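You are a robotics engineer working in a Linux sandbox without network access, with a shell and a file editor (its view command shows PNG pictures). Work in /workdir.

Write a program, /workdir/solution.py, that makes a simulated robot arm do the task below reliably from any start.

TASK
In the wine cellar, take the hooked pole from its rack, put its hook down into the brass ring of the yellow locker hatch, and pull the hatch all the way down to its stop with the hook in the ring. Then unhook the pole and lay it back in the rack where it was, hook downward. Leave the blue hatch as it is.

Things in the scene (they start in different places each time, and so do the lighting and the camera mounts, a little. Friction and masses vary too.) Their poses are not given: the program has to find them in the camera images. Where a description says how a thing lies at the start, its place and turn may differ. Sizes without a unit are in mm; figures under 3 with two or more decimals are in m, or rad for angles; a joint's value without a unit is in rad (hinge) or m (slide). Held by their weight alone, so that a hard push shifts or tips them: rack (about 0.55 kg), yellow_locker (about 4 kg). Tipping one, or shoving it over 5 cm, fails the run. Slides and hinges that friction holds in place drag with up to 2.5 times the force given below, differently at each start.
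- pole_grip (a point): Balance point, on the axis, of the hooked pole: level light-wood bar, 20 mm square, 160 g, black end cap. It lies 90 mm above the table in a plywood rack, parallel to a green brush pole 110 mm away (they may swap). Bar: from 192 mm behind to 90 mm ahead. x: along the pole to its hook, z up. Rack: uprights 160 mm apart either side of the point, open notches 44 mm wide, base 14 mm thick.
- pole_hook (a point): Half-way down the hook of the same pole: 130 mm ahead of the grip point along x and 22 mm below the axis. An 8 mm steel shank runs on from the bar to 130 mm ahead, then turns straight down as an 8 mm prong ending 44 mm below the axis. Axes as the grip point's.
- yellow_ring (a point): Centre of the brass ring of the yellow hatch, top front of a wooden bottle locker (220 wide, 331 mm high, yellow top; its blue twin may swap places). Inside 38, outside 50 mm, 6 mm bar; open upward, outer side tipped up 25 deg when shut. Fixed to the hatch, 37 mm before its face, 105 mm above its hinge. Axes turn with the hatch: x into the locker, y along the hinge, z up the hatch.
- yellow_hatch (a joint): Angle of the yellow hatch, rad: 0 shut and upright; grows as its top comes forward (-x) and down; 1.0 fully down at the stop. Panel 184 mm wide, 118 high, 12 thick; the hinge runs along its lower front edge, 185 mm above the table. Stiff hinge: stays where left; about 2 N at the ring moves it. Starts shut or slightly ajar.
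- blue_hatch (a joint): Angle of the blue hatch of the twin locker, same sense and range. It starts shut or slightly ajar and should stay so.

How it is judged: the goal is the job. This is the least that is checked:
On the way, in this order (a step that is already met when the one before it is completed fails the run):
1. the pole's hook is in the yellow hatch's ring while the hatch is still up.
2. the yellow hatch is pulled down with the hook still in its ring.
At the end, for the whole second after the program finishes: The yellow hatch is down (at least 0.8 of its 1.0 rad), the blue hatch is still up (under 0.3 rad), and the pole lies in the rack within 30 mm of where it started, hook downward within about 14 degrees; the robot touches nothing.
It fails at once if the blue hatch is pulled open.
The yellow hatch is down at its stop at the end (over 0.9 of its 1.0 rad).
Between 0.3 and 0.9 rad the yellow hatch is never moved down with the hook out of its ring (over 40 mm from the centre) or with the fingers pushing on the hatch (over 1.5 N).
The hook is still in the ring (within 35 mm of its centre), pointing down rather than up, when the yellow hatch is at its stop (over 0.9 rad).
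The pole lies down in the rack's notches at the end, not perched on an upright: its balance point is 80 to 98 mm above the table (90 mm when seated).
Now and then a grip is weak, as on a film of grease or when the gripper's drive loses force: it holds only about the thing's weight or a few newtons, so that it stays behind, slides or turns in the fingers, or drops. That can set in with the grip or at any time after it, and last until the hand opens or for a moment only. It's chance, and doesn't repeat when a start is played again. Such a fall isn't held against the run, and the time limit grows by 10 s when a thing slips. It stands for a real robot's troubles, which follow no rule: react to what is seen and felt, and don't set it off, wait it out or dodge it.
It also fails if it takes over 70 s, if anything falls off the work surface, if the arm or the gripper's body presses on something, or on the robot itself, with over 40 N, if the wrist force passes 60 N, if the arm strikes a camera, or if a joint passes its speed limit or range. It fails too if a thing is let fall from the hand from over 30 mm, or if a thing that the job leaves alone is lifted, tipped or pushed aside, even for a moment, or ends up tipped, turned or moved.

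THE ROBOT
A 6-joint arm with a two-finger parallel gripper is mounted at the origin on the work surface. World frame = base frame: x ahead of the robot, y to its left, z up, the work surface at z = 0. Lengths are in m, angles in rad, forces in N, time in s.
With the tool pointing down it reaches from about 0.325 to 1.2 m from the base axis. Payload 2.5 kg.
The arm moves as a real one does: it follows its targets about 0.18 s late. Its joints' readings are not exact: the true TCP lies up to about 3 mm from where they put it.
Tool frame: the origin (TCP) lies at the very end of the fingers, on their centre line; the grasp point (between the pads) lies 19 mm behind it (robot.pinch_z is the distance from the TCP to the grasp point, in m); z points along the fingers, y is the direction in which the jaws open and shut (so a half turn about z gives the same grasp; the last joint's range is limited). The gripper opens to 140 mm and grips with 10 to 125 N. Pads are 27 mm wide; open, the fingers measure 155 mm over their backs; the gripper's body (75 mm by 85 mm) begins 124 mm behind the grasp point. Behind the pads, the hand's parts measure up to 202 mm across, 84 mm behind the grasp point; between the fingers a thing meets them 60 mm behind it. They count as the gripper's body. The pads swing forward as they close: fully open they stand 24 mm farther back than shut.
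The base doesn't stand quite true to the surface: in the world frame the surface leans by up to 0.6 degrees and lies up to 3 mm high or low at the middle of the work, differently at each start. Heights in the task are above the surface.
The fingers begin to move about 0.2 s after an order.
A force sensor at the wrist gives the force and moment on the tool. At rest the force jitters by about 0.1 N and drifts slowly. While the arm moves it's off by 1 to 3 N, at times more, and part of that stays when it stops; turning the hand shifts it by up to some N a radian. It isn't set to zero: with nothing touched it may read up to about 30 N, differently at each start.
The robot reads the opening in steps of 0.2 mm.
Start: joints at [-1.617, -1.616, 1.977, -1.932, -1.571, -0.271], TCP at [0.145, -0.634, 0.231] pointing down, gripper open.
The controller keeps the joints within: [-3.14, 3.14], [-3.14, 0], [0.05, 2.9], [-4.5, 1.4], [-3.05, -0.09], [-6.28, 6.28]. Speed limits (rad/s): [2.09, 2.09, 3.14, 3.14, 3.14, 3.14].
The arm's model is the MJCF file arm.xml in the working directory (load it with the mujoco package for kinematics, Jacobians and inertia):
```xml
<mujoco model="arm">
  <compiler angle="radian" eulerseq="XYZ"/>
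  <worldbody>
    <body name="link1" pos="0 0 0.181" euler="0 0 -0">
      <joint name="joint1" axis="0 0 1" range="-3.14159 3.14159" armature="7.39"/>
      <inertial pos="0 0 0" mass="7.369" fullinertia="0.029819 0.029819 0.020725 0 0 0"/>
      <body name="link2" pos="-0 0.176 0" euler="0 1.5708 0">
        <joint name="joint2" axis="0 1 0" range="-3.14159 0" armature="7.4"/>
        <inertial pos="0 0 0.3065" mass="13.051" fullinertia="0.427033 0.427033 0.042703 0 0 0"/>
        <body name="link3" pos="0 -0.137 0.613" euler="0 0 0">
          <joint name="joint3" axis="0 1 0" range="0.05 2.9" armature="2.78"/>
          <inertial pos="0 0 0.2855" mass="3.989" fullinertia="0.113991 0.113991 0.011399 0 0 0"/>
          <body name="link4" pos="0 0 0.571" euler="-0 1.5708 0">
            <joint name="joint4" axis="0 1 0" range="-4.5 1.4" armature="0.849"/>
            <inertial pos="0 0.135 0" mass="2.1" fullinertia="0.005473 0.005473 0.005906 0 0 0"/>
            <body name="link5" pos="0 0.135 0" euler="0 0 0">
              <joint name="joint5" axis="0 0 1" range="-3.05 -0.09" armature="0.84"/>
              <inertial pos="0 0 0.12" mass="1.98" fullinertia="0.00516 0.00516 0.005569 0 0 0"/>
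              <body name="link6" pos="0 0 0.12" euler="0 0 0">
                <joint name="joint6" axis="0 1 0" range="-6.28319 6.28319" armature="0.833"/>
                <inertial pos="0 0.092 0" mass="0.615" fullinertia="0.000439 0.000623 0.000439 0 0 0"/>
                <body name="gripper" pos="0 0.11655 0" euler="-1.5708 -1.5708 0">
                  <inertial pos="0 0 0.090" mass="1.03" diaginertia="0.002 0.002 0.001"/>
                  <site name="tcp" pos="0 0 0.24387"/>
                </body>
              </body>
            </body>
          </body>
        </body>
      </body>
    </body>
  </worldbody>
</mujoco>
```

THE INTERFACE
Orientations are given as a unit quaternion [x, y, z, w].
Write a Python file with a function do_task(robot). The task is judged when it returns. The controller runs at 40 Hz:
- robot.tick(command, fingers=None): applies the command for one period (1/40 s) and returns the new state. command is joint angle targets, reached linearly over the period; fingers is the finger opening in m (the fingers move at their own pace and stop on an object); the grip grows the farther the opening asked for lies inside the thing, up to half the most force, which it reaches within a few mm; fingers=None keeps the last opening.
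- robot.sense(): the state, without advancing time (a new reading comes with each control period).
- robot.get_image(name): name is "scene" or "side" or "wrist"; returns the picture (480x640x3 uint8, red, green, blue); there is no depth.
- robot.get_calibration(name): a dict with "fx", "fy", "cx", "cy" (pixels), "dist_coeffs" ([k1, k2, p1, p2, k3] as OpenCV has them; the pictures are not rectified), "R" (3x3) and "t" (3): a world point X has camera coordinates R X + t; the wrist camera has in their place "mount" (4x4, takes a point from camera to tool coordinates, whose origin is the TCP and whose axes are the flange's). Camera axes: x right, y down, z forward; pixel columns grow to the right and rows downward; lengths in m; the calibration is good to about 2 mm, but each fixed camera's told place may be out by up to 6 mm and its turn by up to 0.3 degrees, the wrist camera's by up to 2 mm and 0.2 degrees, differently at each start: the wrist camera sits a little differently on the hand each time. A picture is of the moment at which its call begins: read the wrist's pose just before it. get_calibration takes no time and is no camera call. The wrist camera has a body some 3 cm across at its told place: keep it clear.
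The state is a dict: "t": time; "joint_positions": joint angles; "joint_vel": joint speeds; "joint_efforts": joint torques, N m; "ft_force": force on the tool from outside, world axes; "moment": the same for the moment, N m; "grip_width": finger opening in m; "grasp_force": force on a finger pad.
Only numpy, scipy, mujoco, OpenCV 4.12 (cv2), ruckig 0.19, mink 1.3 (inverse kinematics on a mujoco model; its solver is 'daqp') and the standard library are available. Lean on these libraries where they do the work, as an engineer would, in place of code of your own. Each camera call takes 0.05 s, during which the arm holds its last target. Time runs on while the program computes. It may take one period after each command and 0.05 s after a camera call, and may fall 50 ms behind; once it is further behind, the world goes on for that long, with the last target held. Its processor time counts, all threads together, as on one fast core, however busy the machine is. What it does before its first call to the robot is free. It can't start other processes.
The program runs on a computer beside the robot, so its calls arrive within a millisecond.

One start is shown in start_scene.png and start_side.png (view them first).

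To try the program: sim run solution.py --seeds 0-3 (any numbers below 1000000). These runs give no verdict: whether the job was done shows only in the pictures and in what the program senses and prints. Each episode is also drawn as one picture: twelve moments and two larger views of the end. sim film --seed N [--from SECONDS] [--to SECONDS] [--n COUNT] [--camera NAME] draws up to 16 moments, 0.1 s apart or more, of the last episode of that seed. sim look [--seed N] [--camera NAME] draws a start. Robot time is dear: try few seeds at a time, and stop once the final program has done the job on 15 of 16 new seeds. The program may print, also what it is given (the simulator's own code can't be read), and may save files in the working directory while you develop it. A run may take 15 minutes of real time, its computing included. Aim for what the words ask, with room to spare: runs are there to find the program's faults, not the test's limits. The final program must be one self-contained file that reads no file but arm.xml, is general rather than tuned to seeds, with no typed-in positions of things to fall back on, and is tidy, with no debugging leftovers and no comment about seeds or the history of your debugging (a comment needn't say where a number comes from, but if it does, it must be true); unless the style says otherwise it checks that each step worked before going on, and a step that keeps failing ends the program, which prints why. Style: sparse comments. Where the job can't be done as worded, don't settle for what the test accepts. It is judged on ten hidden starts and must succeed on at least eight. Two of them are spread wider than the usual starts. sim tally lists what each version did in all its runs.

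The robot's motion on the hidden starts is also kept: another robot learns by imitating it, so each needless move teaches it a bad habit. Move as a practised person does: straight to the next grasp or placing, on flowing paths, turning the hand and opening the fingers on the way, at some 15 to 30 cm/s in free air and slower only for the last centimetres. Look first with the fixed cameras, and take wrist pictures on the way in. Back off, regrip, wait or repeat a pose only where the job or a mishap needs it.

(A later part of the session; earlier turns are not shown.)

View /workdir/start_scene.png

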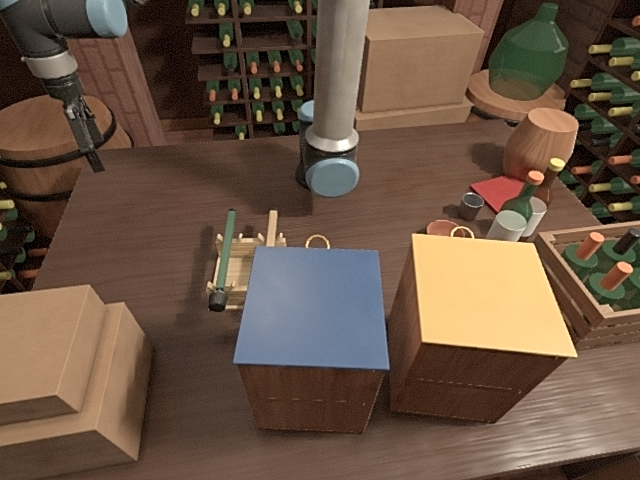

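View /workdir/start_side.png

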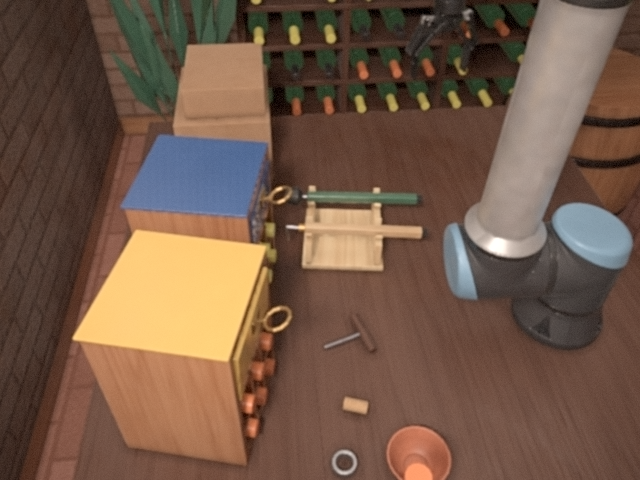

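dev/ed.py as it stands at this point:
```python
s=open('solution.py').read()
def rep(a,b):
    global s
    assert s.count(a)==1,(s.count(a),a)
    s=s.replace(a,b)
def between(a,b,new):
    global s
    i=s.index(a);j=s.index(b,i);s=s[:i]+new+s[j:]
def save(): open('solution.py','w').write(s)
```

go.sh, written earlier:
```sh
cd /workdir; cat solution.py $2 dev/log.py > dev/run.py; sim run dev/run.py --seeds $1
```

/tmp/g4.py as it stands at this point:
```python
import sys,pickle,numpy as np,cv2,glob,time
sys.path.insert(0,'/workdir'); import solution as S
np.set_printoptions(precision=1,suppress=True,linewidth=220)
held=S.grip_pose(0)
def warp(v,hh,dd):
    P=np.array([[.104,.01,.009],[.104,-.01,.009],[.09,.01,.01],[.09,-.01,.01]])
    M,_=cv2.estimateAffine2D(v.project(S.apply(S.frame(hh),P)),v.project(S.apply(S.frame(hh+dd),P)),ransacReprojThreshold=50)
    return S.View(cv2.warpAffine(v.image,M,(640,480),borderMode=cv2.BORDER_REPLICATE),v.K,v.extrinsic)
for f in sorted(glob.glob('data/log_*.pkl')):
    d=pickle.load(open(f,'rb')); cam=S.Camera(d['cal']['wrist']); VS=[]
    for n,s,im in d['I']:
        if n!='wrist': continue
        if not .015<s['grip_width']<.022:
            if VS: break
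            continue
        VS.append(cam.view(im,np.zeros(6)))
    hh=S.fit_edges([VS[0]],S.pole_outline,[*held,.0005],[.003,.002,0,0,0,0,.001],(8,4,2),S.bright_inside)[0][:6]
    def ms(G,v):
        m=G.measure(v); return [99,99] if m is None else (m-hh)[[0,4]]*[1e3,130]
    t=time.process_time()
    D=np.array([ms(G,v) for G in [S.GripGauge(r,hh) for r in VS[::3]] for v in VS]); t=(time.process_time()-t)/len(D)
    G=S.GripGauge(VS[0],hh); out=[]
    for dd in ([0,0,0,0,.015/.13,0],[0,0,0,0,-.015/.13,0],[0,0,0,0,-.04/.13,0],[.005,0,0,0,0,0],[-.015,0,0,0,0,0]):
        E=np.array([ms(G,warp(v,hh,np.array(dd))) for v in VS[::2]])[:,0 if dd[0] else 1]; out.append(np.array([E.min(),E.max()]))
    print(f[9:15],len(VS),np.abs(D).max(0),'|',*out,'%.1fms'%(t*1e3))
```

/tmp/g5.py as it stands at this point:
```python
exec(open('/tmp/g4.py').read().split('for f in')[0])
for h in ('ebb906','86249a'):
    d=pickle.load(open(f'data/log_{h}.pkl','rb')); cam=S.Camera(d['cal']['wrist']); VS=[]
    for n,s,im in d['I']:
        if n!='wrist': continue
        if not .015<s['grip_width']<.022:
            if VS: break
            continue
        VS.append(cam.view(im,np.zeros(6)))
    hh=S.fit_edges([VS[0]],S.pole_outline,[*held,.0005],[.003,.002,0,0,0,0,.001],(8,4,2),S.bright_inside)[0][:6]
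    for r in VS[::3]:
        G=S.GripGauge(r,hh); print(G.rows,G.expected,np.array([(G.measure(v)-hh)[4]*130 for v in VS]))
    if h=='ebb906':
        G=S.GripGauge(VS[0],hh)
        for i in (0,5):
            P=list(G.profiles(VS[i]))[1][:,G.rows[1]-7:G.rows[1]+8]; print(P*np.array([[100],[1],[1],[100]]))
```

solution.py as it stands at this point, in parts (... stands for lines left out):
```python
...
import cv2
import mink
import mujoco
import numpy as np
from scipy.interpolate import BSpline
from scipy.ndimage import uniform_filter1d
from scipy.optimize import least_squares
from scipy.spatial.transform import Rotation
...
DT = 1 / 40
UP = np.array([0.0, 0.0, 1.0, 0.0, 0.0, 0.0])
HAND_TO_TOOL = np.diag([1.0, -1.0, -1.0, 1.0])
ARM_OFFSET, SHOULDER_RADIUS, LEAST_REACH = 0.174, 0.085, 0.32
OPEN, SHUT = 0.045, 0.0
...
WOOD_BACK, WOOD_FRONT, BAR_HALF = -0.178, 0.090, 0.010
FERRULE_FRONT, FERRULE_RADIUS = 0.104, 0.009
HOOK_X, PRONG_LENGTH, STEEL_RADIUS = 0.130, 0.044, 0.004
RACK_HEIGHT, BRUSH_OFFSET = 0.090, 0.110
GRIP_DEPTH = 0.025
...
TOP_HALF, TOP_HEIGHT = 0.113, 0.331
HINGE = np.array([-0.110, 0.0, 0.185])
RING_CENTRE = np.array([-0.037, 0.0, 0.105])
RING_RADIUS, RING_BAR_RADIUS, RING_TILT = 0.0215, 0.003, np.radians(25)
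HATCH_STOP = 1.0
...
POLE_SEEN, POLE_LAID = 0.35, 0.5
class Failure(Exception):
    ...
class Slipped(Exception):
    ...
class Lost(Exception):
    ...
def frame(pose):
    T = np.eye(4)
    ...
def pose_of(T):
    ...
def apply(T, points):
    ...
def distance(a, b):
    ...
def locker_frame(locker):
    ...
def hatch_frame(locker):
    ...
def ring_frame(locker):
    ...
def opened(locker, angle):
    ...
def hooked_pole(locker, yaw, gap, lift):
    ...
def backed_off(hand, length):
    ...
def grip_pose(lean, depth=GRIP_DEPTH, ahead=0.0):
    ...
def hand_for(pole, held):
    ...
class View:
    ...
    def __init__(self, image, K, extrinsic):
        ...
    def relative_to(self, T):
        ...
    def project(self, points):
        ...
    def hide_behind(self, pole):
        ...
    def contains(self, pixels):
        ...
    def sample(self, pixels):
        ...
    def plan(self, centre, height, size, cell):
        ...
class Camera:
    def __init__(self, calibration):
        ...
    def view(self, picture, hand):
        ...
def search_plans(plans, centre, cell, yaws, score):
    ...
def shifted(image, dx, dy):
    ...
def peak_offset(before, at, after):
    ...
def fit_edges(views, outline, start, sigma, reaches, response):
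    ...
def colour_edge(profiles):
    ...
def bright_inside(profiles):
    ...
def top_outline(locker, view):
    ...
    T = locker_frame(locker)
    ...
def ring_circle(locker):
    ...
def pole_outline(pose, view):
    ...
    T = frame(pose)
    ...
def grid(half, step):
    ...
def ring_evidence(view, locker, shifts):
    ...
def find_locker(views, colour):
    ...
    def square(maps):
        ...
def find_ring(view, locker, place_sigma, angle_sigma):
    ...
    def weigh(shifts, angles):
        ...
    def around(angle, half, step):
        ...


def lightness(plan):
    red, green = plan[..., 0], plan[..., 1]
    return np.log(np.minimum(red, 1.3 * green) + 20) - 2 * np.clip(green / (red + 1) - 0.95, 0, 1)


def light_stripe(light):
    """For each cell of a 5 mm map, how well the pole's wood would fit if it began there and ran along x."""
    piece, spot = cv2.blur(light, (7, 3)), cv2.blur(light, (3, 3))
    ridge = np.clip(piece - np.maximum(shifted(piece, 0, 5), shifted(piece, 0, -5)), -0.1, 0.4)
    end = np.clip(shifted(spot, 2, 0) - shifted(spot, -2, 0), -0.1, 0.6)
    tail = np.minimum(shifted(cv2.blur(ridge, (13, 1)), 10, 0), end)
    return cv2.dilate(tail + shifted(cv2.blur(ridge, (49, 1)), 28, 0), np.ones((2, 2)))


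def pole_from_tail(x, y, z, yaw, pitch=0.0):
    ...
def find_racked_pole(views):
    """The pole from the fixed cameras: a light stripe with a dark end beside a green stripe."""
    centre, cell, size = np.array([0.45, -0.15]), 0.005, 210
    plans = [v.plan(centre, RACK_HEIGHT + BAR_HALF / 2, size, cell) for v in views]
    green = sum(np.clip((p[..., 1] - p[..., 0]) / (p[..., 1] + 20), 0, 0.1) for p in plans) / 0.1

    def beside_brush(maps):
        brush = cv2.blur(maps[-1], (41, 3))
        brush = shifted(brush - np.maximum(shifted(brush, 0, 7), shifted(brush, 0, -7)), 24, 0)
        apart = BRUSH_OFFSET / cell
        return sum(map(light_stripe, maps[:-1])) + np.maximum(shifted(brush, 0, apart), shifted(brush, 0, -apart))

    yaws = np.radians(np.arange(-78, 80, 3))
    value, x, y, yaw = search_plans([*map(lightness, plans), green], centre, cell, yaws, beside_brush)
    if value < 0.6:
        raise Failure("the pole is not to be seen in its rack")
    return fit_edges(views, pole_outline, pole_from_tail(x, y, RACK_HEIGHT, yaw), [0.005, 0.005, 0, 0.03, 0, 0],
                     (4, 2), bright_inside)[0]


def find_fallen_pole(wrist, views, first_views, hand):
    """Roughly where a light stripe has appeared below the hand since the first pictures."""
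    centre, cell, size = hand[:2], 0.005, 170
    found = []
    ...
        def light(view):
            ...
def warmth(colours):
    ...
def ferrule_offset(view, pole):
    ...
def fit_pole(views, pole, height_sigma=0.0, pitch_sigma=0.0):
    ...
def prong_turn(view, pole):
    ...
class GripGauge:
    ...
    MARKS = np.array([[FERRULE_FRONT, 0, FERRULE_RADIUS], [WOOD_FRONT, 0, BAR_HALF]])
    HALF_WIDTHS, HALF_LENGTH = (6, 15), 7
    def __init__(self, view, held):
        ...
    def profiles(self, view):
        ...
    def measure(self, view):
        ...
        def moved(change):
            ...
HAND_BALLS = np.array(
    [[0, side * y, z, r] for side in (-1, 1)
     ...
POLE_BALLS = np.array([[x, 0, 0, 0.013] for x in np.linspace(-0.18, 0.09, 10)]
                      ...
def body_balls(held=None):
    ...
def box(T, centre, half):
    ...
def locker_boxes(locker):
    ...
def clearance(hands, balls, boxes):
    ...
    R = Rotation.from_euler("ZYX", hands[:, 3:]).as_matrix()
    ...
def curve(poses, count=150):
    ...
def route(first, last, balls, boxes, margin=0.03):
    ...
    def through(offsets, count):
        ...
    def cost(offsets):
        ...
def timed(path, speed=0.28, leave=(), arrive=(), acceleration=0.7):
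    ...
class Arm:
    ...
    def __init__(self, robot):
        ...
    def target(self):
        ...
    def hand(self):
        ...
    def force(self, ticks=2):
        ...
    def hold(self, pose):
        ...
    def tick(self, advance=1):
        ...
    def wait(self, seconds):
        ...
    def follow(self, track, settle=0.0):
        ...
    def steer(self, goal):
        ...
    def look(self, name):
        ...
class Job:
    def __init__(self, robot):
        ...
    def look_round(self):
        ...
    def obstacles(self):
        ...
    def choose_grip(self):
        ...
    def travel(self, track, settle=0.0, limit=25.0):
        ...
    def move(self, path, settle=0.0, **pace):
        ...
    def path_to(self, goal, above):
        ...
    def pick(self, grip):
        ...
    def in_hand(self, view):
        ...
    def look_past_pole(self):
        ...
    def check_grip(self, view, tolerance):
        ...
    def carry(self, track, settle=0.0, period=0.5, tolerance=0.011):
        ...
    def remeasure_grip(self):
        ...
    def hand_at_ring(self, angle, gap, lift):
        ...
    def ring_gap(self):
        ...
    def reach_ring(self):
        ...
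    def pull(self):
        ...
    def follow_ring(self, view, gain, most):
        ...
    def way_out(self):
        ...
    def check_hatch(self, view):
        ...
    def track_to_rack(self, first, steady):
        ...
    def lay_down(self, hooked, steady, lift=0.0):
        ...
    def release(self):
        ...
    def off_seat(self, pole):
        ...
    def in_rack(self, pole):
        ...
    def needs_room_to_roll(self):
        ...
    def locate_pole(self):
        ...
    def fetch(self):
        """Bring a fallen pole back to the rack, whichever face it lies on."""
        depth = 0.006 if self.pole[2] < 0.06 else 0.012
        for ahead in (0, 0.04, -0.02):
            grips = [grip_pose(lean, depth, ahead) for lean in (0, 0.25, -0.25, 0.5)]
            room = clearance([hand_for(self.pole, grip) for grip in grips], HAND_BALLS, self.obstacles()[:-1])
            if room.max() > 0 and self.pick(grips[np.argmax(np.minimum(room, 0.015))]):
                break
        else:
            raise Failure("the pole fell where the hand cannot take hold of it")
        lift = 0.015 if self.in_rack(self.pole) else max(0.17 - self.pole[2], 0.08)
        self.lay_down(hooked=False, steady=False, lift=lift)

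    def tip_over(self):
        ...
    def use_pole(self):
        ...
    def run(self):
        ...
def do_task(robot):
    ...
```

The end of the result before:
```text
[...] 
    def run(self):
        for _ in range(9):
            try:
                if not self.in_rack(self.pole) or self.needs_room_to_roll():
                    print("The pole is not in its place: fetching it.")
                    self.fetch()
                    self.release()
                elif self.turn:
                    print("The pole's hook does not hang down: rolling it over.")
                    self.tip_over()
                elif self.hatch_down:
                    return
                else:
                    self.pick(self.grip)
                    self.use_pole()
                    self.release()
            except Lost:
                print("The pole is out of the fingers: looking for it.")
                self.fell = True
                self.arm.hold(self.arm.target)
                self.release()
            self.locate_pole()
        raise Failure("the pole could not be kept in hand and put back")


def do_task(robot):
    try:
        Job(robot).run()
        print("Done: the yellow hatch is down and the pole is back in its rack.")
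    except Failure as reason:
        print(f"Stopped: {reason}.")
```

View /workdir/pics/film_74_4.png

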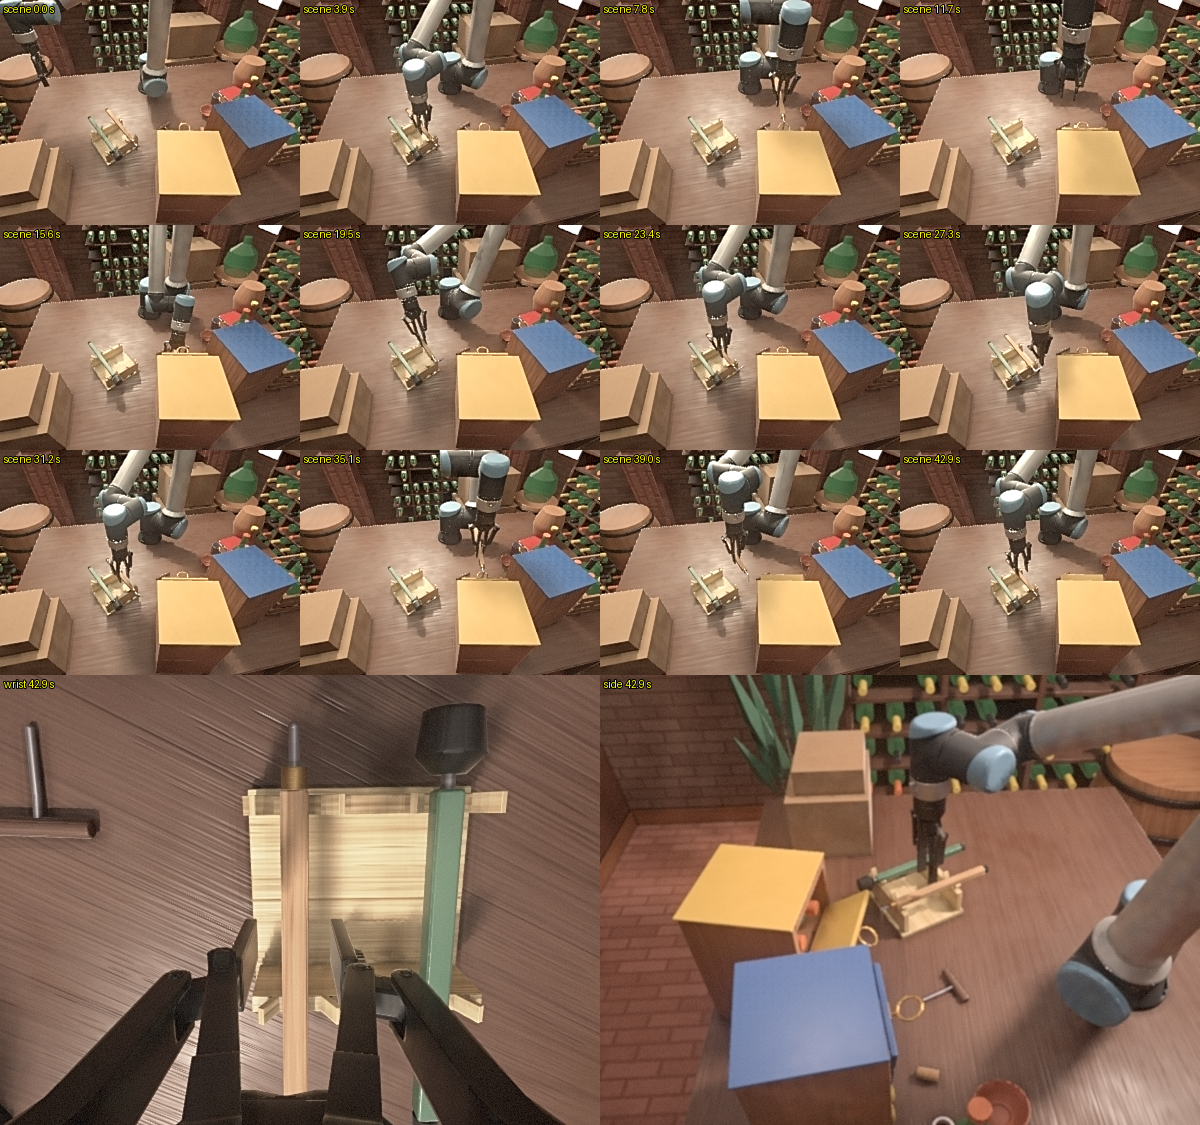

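```bash
cd /workdir; sed -i 's/for ahead in (0, 0.04, -0.02):/for ahead in (0, 0.04):/' solution.py; md5sum solution.py; for s in 300 302 304 306 308 310 312 314; do sim run solution.py --seeds $s-$((s+1)) 2>&1 | grep -v '^2 run\|printed:\|drawn' | sed 's/(forces smoothed.*limit)//' | cut -c1-200; done
```

```text
48e41bd0dca840cc772c532a6abe0e13  solution.py
seed 300: ran (17.72 s, 0.12 s of it while the program computed)
  peaks : {'wrist_N': 9.7, 'joint_speed': 0.41}
    Done: the yellow hatch is down and the pole is back in its rack.
seed 301: ran (16.7 s, 0.12 s of it while the program computed)
  peaks : {'wrist_N': 11.12, 'joint_speed': 0.38}
    Done: the yellow hatch is down and the pole is back in its rack.
seed 302: ran (15.73 s, 0.16 s of it while the program computed)
  peaks : {'wrist_N': 10.59, 'joint_speed': 0.27}
    Done: the yellow hatch is down and the pole is back in its rack.
seed 303: ran (17.57 s, 0.17 s of it while the program computed)
  peaks : {'wrist_N': 11.31, 'joint_speed': 0.39}
    Done: the yellow hatch is down and the pole is back in its rack.
seed 304: ran (29.95 s, 0.2 s of it while the program computed)
  peaks : {'wrist_N': 18.86, 'joint_speed': 0.23}
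    The pole slipped in the fingers: taking it back to the rack for a new grip.
    The pole slipped in the fingers: taking it back to the rack for a new grip.
    Done: the yellow hatch is down and the pole is back in its rack.
seed 305: ran (16.01 s, 0.23 s of it while the program computed)
  peaks : {'wrist_N': 8.48, 'joint_speed': 0.29}
    Done: the yellow hatch is down and the pole is back in its rack.
seed 306: ran (15.26 s, 0.06 s of it while the program computed)
  peaks : {'wrist_N': 10.39, 'joint_speed': 0.27}
    Done: the yellow hatch is down and the pole is back in its rack.
seed 307: ran (16.63 s, 0.16 s of it while the program computed)
  peaks : {'wrist_N': 10.42, 'joint_speed': 0.25}
    Done: the yellow hatch is down and the pole is back in its rack.
seed 308: ran (16.65 s, 0.3 s of it while the program computed)
  peaks : {'wrist_N': 10.78, 'joint_speed': 0.36}
    Done: the yellow hatch is down and the pole is back in its rack.
seed 309: ran (15.14 s, 0.19 s of it while the program computed)
  peaks : {'wrist_N': 11.37, 'joint_speed': 0.27}
    Done: the yellow hatch is down and the pole is back in its rack.
seed 310: ran (2.37 s, 0.11 s of it while the program computed)
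  peaks : {'wrist_N': 75.46, 'joint_speed': 0.19}
    Stopped: the hand ran into something.
seed 311: ran (16.1 s, 0.17 s of it while the program computed)
  peaks : {'wrist_N': 11.42, 'joint_speed': 0.24}
    Done: the yellow hatch is down and the pole is back in its rack.
seed 312: ran (15.38 s, 0.21 s of it while the program computed)
  peaks : {'wrist_N': 9.06, 'joint_speed': 0.27}
    Done: the yellow hatch is down and the pole is back in its rack.
seed 313: ran (15.79 s, 0.27 s of it while the program computed)
  peaks : {'wrist_N': 11.84, 'joint_speed': 0.35}
    Done: the yellow hatch is down and the pole is back in its rack.
seed 314: ran (16.01 s, 0.08 s of it while the program computed)
  peaks : {'wrist_N': 9.87, 'joint_speed': 0.28}
    Done: the yellow hatch is down and the pole is back in its rack.
seed 315: ran (15.15 s, 0.1 s of it while the program computed)
  peaks : {'wrist_N': 9.31, 'joint_speed': 0.22}
    Done: the yellow hatch is down and the pole is back in its rack.
```

```bash
cd /workdir; cp solution.py dev/final3.py; cp $(ls -t pics/film_*_310.png | head -1) /tmp/c.png; cp $(ls -t pics/film_*_304.png | head -1) /tmp/d.png; sim film --seed 304 --from 3 --to 14 --n 16 --camera wrist; sim film --seed 310 --from 0.4 --to 1.6 --n 12 --camera scene; sim tally | tail -30
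```

View /tmp/c.png

```text
picture: /workdir/pics/part_3_304.png
picture: /workdir/pics/part_4_310.png
versions 1-9: 27 runs
version 10, dev/run.py: 1 runs, on seeds 5; peak wrist force 14 N, highest fall 153 mm, largest shift of a thing to be left alone 9 mm
version 11, solution.py: 8 runs, on seeds 100-107; peak wrist force 16 N, highest fall 0 mm, largest shift of a thing to be left alone 408 mm
version 12, dev/run.py: 2 runs, on seeds 102,107; peak wrist force 12 N, highest fall 0 mm, largest shift of a thing to be left alone 1 mm
version 13, dev/run.py: 2 runs, on seeds 102,107; peak wrist force 16 N, highest fall 0 mm, largest shift of a thing to be left alone 1 mm
version 14, solution.py: 16 runs, on seeds 200-215; peak wrist force 21 N, highest fall 0 mm, largest shift of a thing to be left alone 8 mm
version 15, dev/run.py: 2 runs, on seeds 210,212; peak wrist force 19 N, highest fall 0 mm, largest shift of a thing to be left alone 485 mm
version 16, solution.py: 2 runs, on seeds 210,212; peak wrist force 12 N, highest fall 0 mm, largest shift of a thing to be left alone 3 mm
version 17, dev/run.py: 2 runs, on seeds 0-1; peak wrist force 62 N, highest fall 267 mm, largest shift of a thing to be left alone 279 mm
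version 18, dev/run.py: 1 runs, on seeds 1; peak wrist force 18 N, highest fall 251 mm, largest shift of a thing to be left alone 13 mm
version 19, dev/run.py: 2 runs, on seeds 1,4; peak wrist force 22 N, highest fall 257 mm, largest shift of a thing to be left alone 472 mm
version 20, dev/run.py: 1 runs, on seeds 4; peak wrist force 22 N, highest fall 51 mm, largest shift of a thing to be left alone 8 mm
version 21, solution.py as it stands: 16 runs, on seeds 300-315; peak wrist force 76 N, highest fall 0 mm, largest shift of a thing to be left alone 9 mm
```

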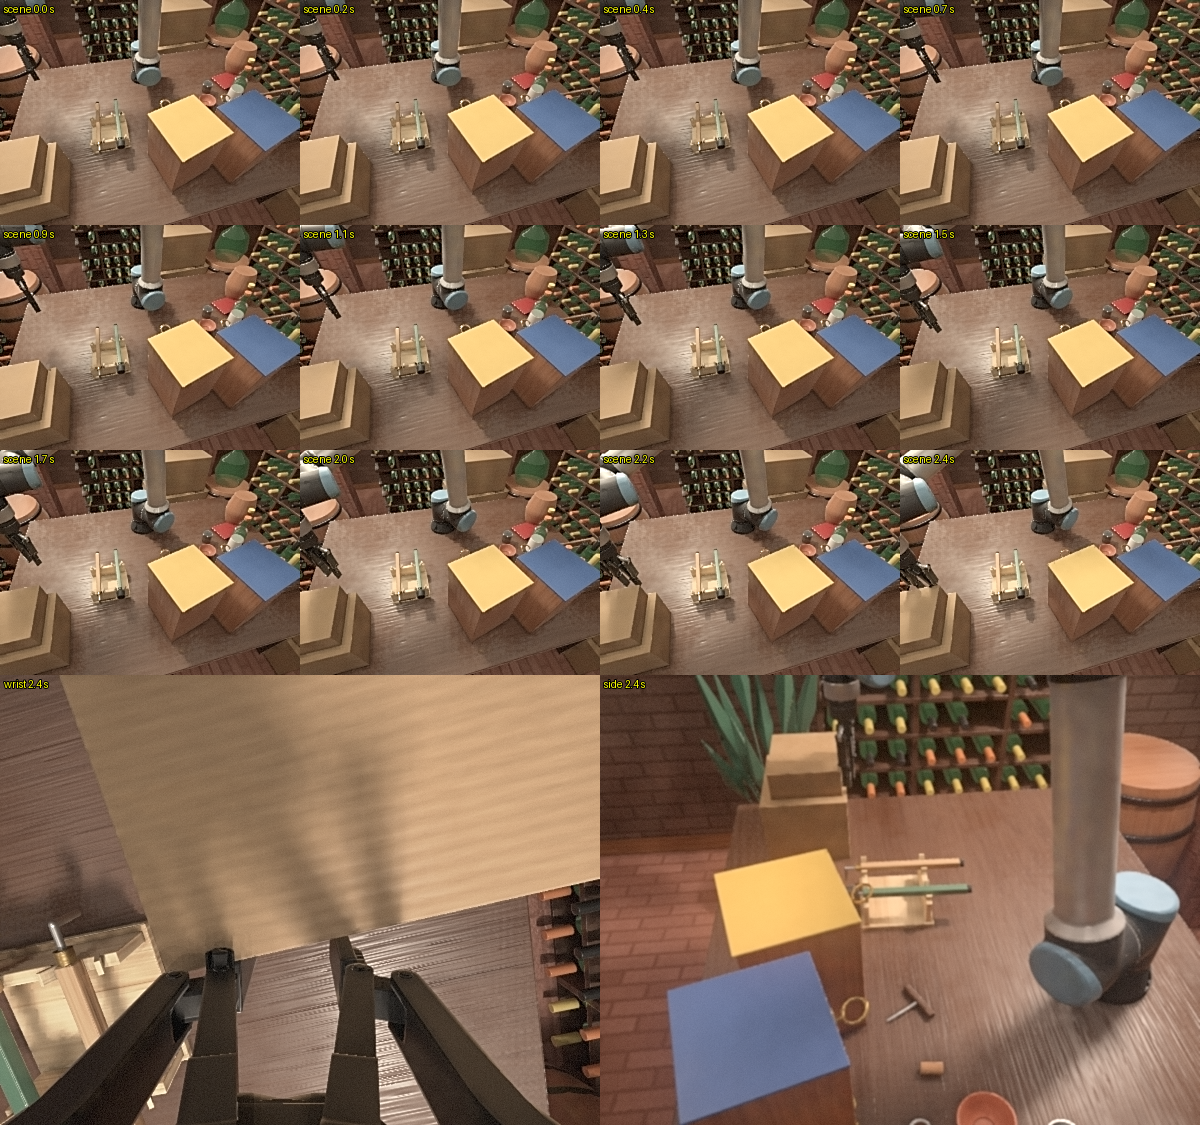

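```bash
cd /workdir; cat > dev/cap2.py <<'E'
import pickle,hashlib,numpy as np
def do_task(robot):
    cal={n:robot.get_calibration(n) for n in ('scene','side','wrist')}
    h=hashlib.md5(np.asarray(cal['scene']['t']).tobytes()).hexdigest()[:6]
    pickle.dump(dict(cal=cal,I=[(n,robot.sense(),robot.get_image(n)) for n in ('scene','side')]),open(f'data/st_{h}.pkl','wb')); print(h)
E
sim run dev/cap2.py --seeds 310 | grep -v drawn; cat > /tmp/p.py <<'E'
import sys,pickle,numpy as np,cv2,glob
sys.path.insert(0,'/workdir'); import solution as S
from solution import *
np.set_printoptions(precision=3,suppress=True,linewidth=200)
f=glob.glob('data/st_*')[0]
d=pickle.load(open(f,'rb')); cams={n:S.Camera(c) for n,c in d['cal'].items()}
vs=[cams[n].view(im,None) for n,s,im in d['I'][:2]]
print(S.find_racked_pole(vs))
centre, cell, size = np.array([0.45, -0.15]), 0.005, 210
P=[v.plan(centre,.095,size,cell) for v in vs]
cv2.imwrite('/tmp/a.png',cv2.resize(np.hstack(P)[::-1,:,::-1].astype(np.uint8),None,fx=4,fy=4))
E
python /tmp/p.py
```

View /tmp/a.png

View /workdir/pics/part_3_304.png

```text
seed 310: ran (1.4 s)
  peaks (forces smoothed over 0.04 s; joint_speed as a share of its limit): {'wrist_N': 0.03, 'joint_speed': 0.0}
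  printed:
    8cda6a
1 run
[ 0.702 -0.58   0.09   0.009  0.     0.   ]
```

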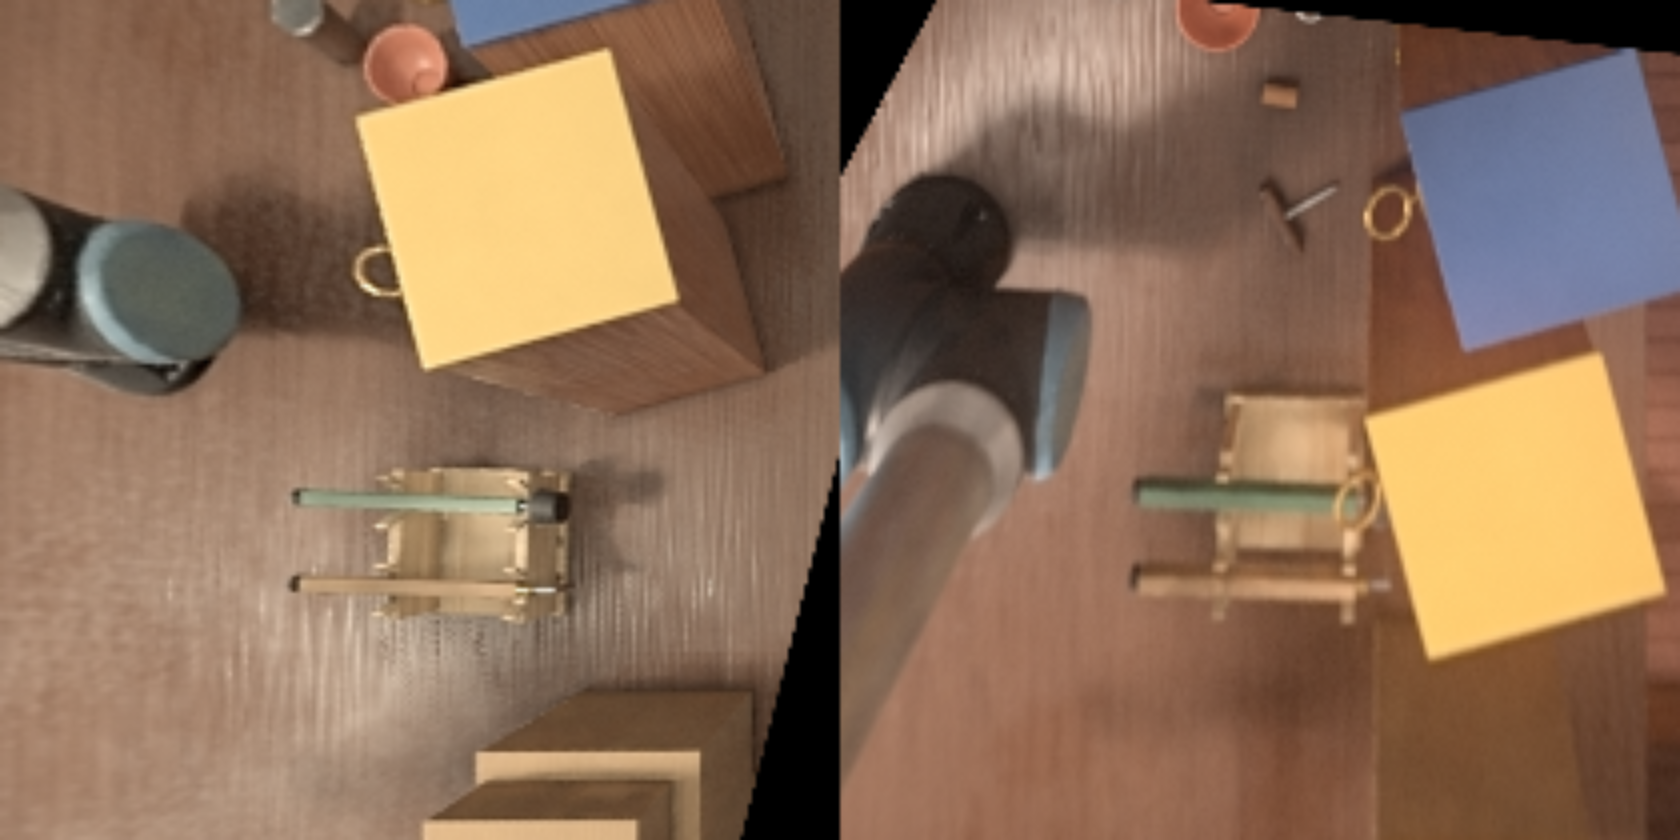

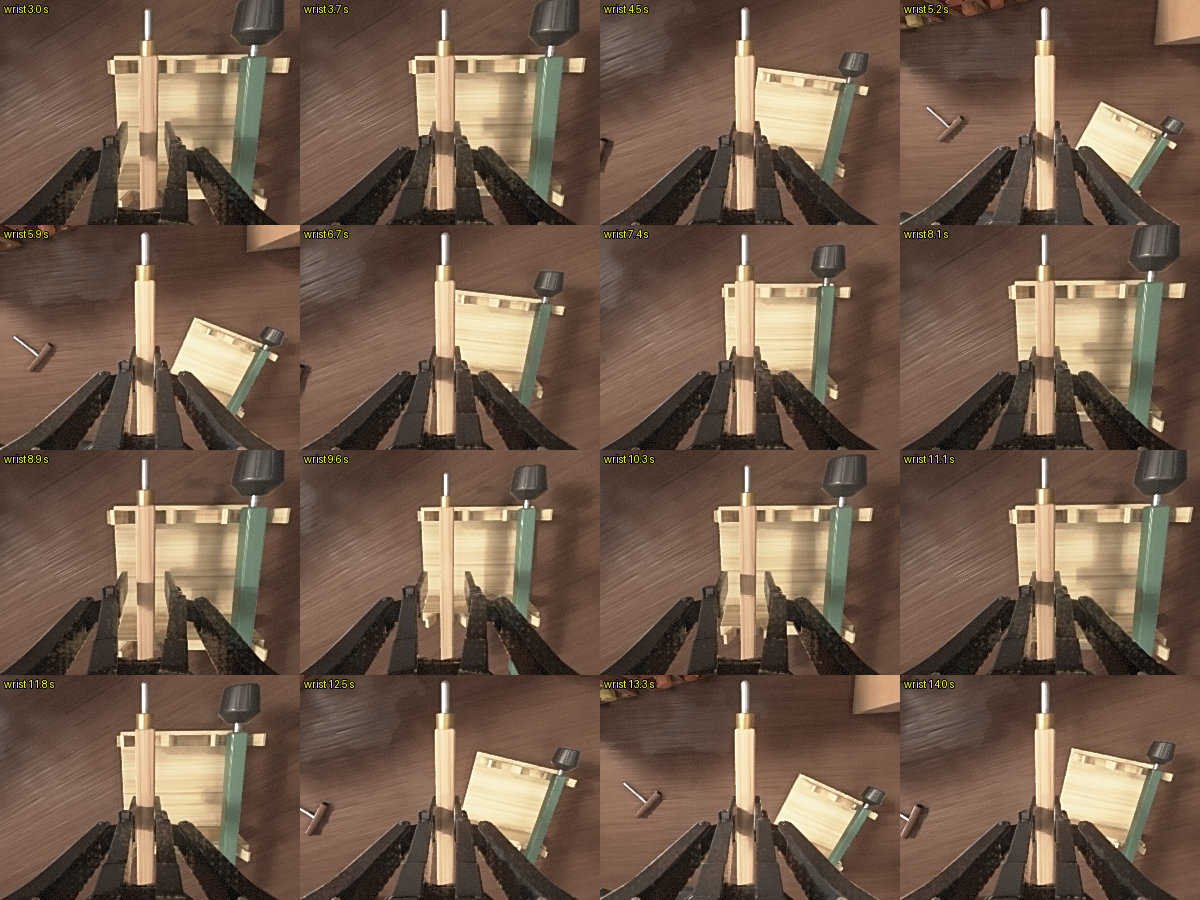

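```bash
cd /workdir; sed -i 's/> 20: raise/> 7: raise/' dev/dbg.py; bash dev/go.sh 304 dev/dbg.py 2>&1 | cut -c1-200; for s in 100 102 104 106 200 202 204 206 208; do break; done
cat > /tmp/p.py <<'E'
import sys,pickle,numpy as np,cv2,glob
sys.path.insert(0,'/workdir'); import solution as S
from solution import *
np.set_printoptions(precision=2,suppress=True,linewidth=200)
centre, cell, size = np.array([0.45, -0.15]), 0.005, 210
for f in sorted(glob.glob('data/st_*')+glob.glob('data/log_*')):
    d=pickle.load(open(f,'rb')); cams={n:S.Camera(c) for n,c in d['cal'].items()}
    vs=[cams[n].view(im,None) for n,s,im in d['I'][:2]]
    plans=[v.plan(centre,.095,size,cell) for v in vs]
    maps=[*map(lightness,plans),*[np.clip((p[...,1]-p[...,0])/(p[...,1]+20),0,.1)/.1 for p in plans]]
    def br(m):
        b=cv2.blur(m,(41,3)); b=shifted(b-np.maximum(shifted(b,0,7),shifted(b,0,-7)),24,0); return np.maximum(shifted(b,0,22),shifted(b,0,-22))
    C=[];mid=(size-1)/2
    for yaw in np.radians(np.arange(-78,80,3)):
        M=cv2.getRotationMatrix2D((mid,mid),np.degrees(yaw),1); w=[cv2.warpAffine(p,M,(size,size)) for p in maps]
        parts=np.array([light_stripe(w[0]),light_stripe(w[1]),br(w[2]),br(w[3])]); tot=parts.sum(0)
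        for k in range(3):
            _,val,_,wh=cv2.minMaxLoc(tot); C.append(np.r_[val,centre+cell*(cv2.invertAffineTransform(M)@[*wh,1]-mid),yaw,parts[:,wh[1],wh[0]]]); cv2.circle(tot,wh,6,-9,-1)
    C=sorted(C,key=lambda c:-c[0]); out=[C[0]]
    for c in C:
        if len(out)<3 and all(np.hypot(*(c[1:3]-o[1:3]))>.03 for o in out): out.append(c)
    print(f[-10:-4],*out,sep='\n   ')
E
python /tmp/p.py
```

```text
seed 304: ran (9.0 s, 0.15 s of it while the program computed)
  peaks (forces smoothed over 0.04 s; joint_speed as a share of its limit): {'wrist_N': 10.19, 'joint_speed': 0.22}
  printed:
    4.95 [ 1.4 16.9]
    The pole slipped in the fingers: taking it back to the rack for a new grip.
    6.25 [ -1.5 -16.9]
    Stopped: cut.
    log ff0521
seed 304 drawn, picture: /workdir/pics/film_92_304.png
1 run
21054c
   [ 2.33  0.32 -0.25  0.58  0.67  0.64  0.59  0.44]
   [ 1.54  0.3  -0.28  0.63  0.28  0.24  0.6   0.42]
   [ 1.31  0.35 -0.24  0.63  0.18  0.18  0.59  0.36]
25225f
   [ 3.06  0.32 -0.25  0.05  0.63  0.63  0.81  1.  ]
   [ 2.13  0.29 -0.26  0.1   0.25  0.17  0.78  0.93]
   [ 2.13  0.36 -0.25  0.05  0.16  0.13  0.83  0.99]
42e124
   [ 2.39  0.25 -0.4   0.21  0.65  0.5   0.25  0.98]
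   [ 1.76  0.3  -0.4   0.26  0.21  0.32  0.27  0.95]
   [ 1.62  0.33 -0.39  0.26  0.18  0.4   0.18  0.85]
42e3a7
   [ 2.66  0.35 -0.46  0.42  0.51  0.79  0.81  0.55]
   [ 1.74  0.39 -0.44  0.42  0.02  0.37  0.79  0.56]
   [ 1.73  0.32 -0.47  0.42  0.16  0.36  0.74  0.47]
4bbb81
   [ 2.47  0.27 -0.35 -0.26  0.7   0.79  0.01  0.97]
   [ 1.61  0.24 -0.34 -0.26  0.32  0.4   0.01  0.87]
   [ 1.45  0.31 -0.36 -0.26  0.29  0.34  0.01  0.8 ]
86249a
   [ 3.1   0.24 -0.38 -0.26  0.69  0.69  0.76  0.96]
   [ 2.32  0.27 -0.39 -0.26  0.3   0.36  0.71  0.95]
   [ 2.11  0.2  -0.37 -0.26  0.27  0.21  0.73  0.9 ]
8f7ec0
   [ 2.5   0.21 -0.25  0.16  0.41  0.65  0.45  0.99]
   [ 1.82  0.24 -0.25  0.16  0.18  0.24  0.4   0.99]
   [ 1.78  0.17 -0.26  0.16  0.22  0.27  0.42  0.87]
be6b25
   [ 3.14  0.27 -0.47  0.16  0.63  0.67  0.86  0.98]
   [ 2.33  0.24 -0.48  0.16  0.29  0.35  0.79  0.9 ]
   [ 2.3   0.3  -0.46  0.16  0.17  0.31  0.84  0.99]
d404d8
   [ 1.21  0.28 -0.18 -0.63  0.05  0.44  0.26  0.46]
   [ 1.07  0.25 -0.16 -0.63  0.04  0.27  0.27  0.48]
   [ 0.87 -0.05 -0.02  1.36  0.59  0.07  0.2   0.  ]
d4ab72
   [ 2.05  0.18 -0.26  0.05  0.59  0.47  0.67  0.31]
   [ 1.27  0.13 -0.26  0.    0.22  0.22  0.5   0.33]
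   [ 1.16  0.21 -0.26  0.05  0.18  0.01  0.74  0.22]
d52b83
   [ 1.44  0.29 -0.32  0.47  0.04  0.62  0.18  0.6 ]
   [ 1.32  0.51 -0.58  0.05  0.66 -0.05  0.72  0.  ]
   [ 1.06  0.42 -0.57  0.    0.25 -0.06  0.87  0.  ]
e6d169
   [ 2.86  0.19 -0.24 -0.21  0.56  0.68  0.79  0.84]
   [ 1.99  0.23 -0.25 -0.21  0.09  0.26  0.82  0.83]
   [ 1.76  0.16 -0.23 -0.21  0.19  0.14  0.69  0.74]
ebb906
   [ 2.48  0.2  -0.32 -0.05  0.64  0.69  0.24  0.91]
   [ 1.76  0.24 -0.33  0.05  0.24  0.31  0.33  0.87]
   [ 1.71  0.17 -0.32 -0.05  0.3   0.13  0.48  0.79]
ff0521
   [ 2.81  0.18 -0.3  -0.47  0.62  0.57  0.98  0.63]
   [ 1.94  0.21 -0.31 -0.47  0.2   0.15  0.98  0.61]
   [ 1.83  0.15 -0.29 -0.47  0.28  0.06  0.78  0.7 ]
8cda6a
   [ 1.53  0.53 -0.58  0.05  0.79 -0.07  0.81  0.  ]
   [ 1.4   0.3  -0.36  0.    0.13  0.52  0.29  0.45]
   [ 1.17  0.57 -0.59  0.1   0.33 -0.03  0.88  0.  ]
```

```bash
cd /workdir; python - <<'E'
import sys; sys.path.insert(0,'dev')
import ed
from ed import rep,between
between('''    green = sum(np.clip((p[..., 1]''','''        raise Failure("the pole is not to be seen in its rack")''','''    apart = BRUSH_OFFSET / cell

    def in_one_view(light, green):
        brush = cv2.blur(green, (41, 3))
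        brush = shifted(brush - np.maximum(shifted(brush, 0, 7), shifted(brush, 0, -7)), 24, 0)
        return light_stripe(light) + np.maximum(shifted(brush, 0, apart), shifted(brush, 0, -apart))

    def in_both_views(maps):
        first, second = in_one_view(*maps[:2]), in_one_view(*maps[2:])
        return first + second + 2 * np.minimum(first, second)

    maps = [measure(plan) for plan in plans for measure in (lightness, greenness)]
    value, x, y, yaw = search_plans(maps, centre, cell, np.radians(np.arange(-78, 80, 3)), in_both_views)
    if value < 0.6:
''')
rep('''def light_stripe(light):''','''def greenness(plan):
    red, green, blue = plan.transpose(2, 0, 1)
    return np.clip(10 * (green - np.maximum(red, blue - 10)) / (green + 20), 0, 1)


def light_stripe(light):''')
ed.save()
E
sed -i 's/\*\[np.clip((p\[...,1\]-p\[...,0\])\/(p\[...,1\]+20),0,.1)\/.1 for p in plans\]/*map(greenness,plans)/; s/tot=parts.sum(0)/tot=parts.sum(0)+2*np.minimum(parts[0]+parts[2],parts[1]+parts[3])/; s/>.03 for o/>.15 for o/; s/len(out)<3/len(out)<2/; s/wh,6,-9/wh,25,-9/; s/print(f\[-10:-4\],/print(f[-10:-4],S.find_racked_pole(vs)[[0,1,3]],/' /tmp/p.py; python /tmp/p.py
cat > /tmp/g5.py <<'E'
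exec(open('/tmp/g4.py').read().split('for f in')[0])
d=pickle.load(open(f'data/log_ff0521.pkl','rb')); cam=S.Camera(d['cal']['wrist']); VS=[cam.view(im,np.zeros(6)) for n,s,im in d['I'] if n=='wrist' and s['grip_width']<.022]
hh=S.fit_edges([VS[0]],S.pole_outline,[*held,.0005],[.003,.002,0,0,0,0,.001],(8,4,2),S.bright_inside)[0][:6]
G=S.GripGauge(VS[0],hh); print(G.rows,G.expected,[round((G.measure(v)-hh)[4]*130) for v in VS])
for m in (0,1):
  for i in (0,3):
    P=list(G.profiles(VS[i]))[m][:,G.rows[m]-7:G.rows[m]+8]; print(m,i,'\n',P*np.array([[100],[1],[1],[100],[100]]))
cv2.imwrite('/tmp/a.png',cv2.resize(np.hstack([v.image[40:140,G.column-30:G.column+30,::-1] for v in VS[:5]]).astype(np.uint8),None,fx=6,fy=6,interpolation=cv2.INTER_NEAREST))
E
python /tmp/g5.py
```

View /tmp/a.png

```text
21054c
   [ 0.47 -0.15  0.6 ]
   [ 4.47  0.32 -0.25  0.58  0.67  0.64  0.59  0.44]
   [ 1.91  0.45 -0.44  0.63 -0.06  0.    0.64  0.44]
25225f
   [ 0.5  -0.24  0.06]
   [ 5.95  0.33 -0.25  0.05  0.63  0.62  0.81  1.  ]
   [ 3.52  0.33 -0.48  0.05 -0.03 -0.04  0.89  0.96]
42e124
   [ 0.43 -0.36  0.2 ]
   [ 4.24  0.25 -0.4   0.16  0.62  0.31  0.39  0.9 ]
   [ 2.24  0.2  -0.19  0.21 -0.03 -0.06  0.48  0.93]
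42e3a7
   [ 0.52 -0.38  0.42]
   [ 5.29  0.35 -0.46  0.42  0.51  0.79  0.81  0.55]
   [ 2.51  0.26 -0.27  0.42  0.02 -0.09  0.75  0.67]
4bbb81
   [ 0.45 -0.4  -0.27]
   [ 3.9   0.27 -0.35 -0.26  0.7   0.79  0.01  0.97]
   [ 1.32 -0.06  0.11  0.63  0.28  0.48  0.    0.  ]
86249a
   [ 0.41 -0.43 -0.22]
   [ 5.99  0.24 -0.38 -0.26  0.69  0.69  0.76  0.96]
   [ 3.27  0.28 -0.16 -0.31 -0.05  0.01  0.9   0.79]
8f7ec0
   [ 0.39 -0.22  0.16]
   [ 4.22  0.21 -0.25  0.16  0.41  0.65  0.45  0.99]
   [ 2.33  0.22 -0.47  0.1  -0.03 -0.02  0.5   0.93]
be6b25
   [ 0.45 -0.44  0.15]
   [ 6.12  0.27 -0.47  0.16  0.63  0.67  0.86  0.98]
   [ 3.53  0.23 -0.25  0.16 -0.01  0.    0.86  0.98]
d404d8
   [ 0.43 -0.29 -0.62]
   [ 1.84  0.28 -0.18 -0.63  0.05  0.44  0.26  0.46]
   [ 1.31  0.14 -0.35 -0.63  0.   -0.02  0.28  0.48]
d4ab72
   [ 0.36 -0.25 -0.  ]
   [ 3.86  0.18 -0.26  0.    0.59  0.53  0.54  0.38]
   [ 1.61  0.17 -0.48  0.   -0.07 -0.01  0.56  0.38]
d52b83
   [ 0.46 -0.24  0.44]
   [ 1.92  0.29 -0.32  0.42  0.09  0.6   0.17  0.54]
   [ 1.66 -0.06  0.11  0.63  0.3   0.51  0.08  0.  ]
e6d169
   [ 0.37 -0.28 -0.21]
   [ 5.55  0.19 -0.24 -0.21  0.56  0.68  0.79  0.84]
   [ 3.19  0.18 -0.46 -0.21 -0.02 -0.03  0.82  0.83]
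ebb906
   [ 0.38 -0.33 -0.01]
   [ 4.83  0.2  -0.32 -0.05  0.64  0.39  0.56  0.84]
   [ 2.81  0.18 -0.11  0.    0.01 -0.03  0.67  0.81]
ff0521
   [ 0.35 -0.38 -0.47]
   [ 5.41  0.18 -0.3  -0.47  0.61  0.57  0.86  0.74]
   [ 3.03  0.07 -0.49 -0.47 -0.01 -0.03  0.86  0.75]
8cda6a
   [ 0.48 -0.36 -0.03]
   [ 2.34  0.3  -0.35 -0.05  0.15  0.51  0.32  0.41]
   [ 1.56 -0.06  0.1   0.63  0.24  0.76  0.03  0.  ]
[np.int64(72), np.int64(112)] [ 76.1 112. ] [0, 0, 0, 17, 17, 17, 0, 0, 0, 0]
0 0 
 [[  0.2   0.1   0.1   0.6   1.5   3.    8.9  14.4   8.5  -4.2  -6.5  -0.9   0.9   1.2   0.9]
 [  0.2   0.2   0.3   0.9   2.2   4.   10.8  14.1  10.2   5.6   1.8   1.7   1.6   1.1   0.8]
 [  0.    0.1   0.4   0.6   1.3   2.4   6.4   8.7   6.8   4.7   3.1   2.3   1.    0.2   0.2]
 [ -0.7  -0.1   0.6  -0.   -0.7  -1.8 -16.1 -28.6  -9.   23.7  24.4   6.2  -0.4  -2.   -1.6]
 [ -0.6  -0.    0.8   0.4   0.3   0.1 -10.4 -19.   -2.7  21.8  20.9   6.2   0.3  -1.3  -1. ]]
0 3 
 [[  0.2   0.2   0.5   0.9   1.9   3.4   7.7  10.4   3.   -3.7  -1.4   1.1   0.8   0.   -0.3]
 [  0.3   0.4   0.8   1.8   3.5   5.8  12.4  14.    6.    0.9   1.9   2.7   0.8  -0.5  -0.8]
 [  0.1   0.2   0.5   1.2   2.8   4.5   7.2   8.5   6.2   3.9   2.7   1.6   0.6  -0.1  -0.5]
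 [ -0.5  -0.2  -0.5  -0.6  -1.5  -3.3 -12.5 -18.1   2.2  16.8   7.6  -0.4  -1.6  -0.3   0.6]
 [ -0.4  -0.1  -0.2   0.    0.1  -0.7  -7.6 -11.1   5.4  15.8   7.3   0.4  -0.9  -0.1   0.4]]
1 0 
 [[-0.   0.6  0.4 -1.6  0.6  2.1 -1.6 -2.8 -1.8 -0.7 -0.1  0.   0.1  0.  -0.1]
 [ 0.1  0.4  0.3  1.8  3.8  3.1  1.4  0.6  0.3 -0.1 -0.3 -0.1  0.  -0.  -0.1]
 [-0.  -0.  -0.2 -0.2 -0.3 -0.6 -0.4  0.   0.3  0.3  0.2  0.2  0.1  0.  -0.1]
 [ 0.3 -0.8 -0.3  5.4  0.9 -3.2  6.   8.9  5.8  2.1  0.  -0.2 -0.3 -0.1  0.2]
 [ 0.2 -0.6 -0.4  3.8  0.1 -3.   4.4  7.   4.8  1.9  0.1 -0.1 -0.2 -0.   0.1]]
1 3 
 [[-0.3  0.3 -1.3 -4.2 -3.7 -2.5 -2.8 -2.4 -1.6 -0.7 -0.1  0.1  0.2  0.1  0.1]
 [-0.6 -0.4 -0.3 -0.4 -1.  -2.5 -3.5 -3.5 -2.7 -1.6 -0.6  0.1  0.3  0.2  0.3]
 [-0.4 -0.4 -0.4 -0.8 -1.1 -1.2 -1.4 -1.4 -1.  -0.6 -0.4 -0.   0.1  0.   0.1]
 [ 0.4 -0.7  2.9 10.   8.4  4.3  4.7  4.   2.1  0.1 -0.6 -0.4 -0.3 -0.2 -0.2]
 [ 0.1 -0.7  1.9  7.1  5.8  2.8  3.1  2.6  1.4 -0.1 -0.6 -0.3 -0.2 -0.2 -0.1]]
```

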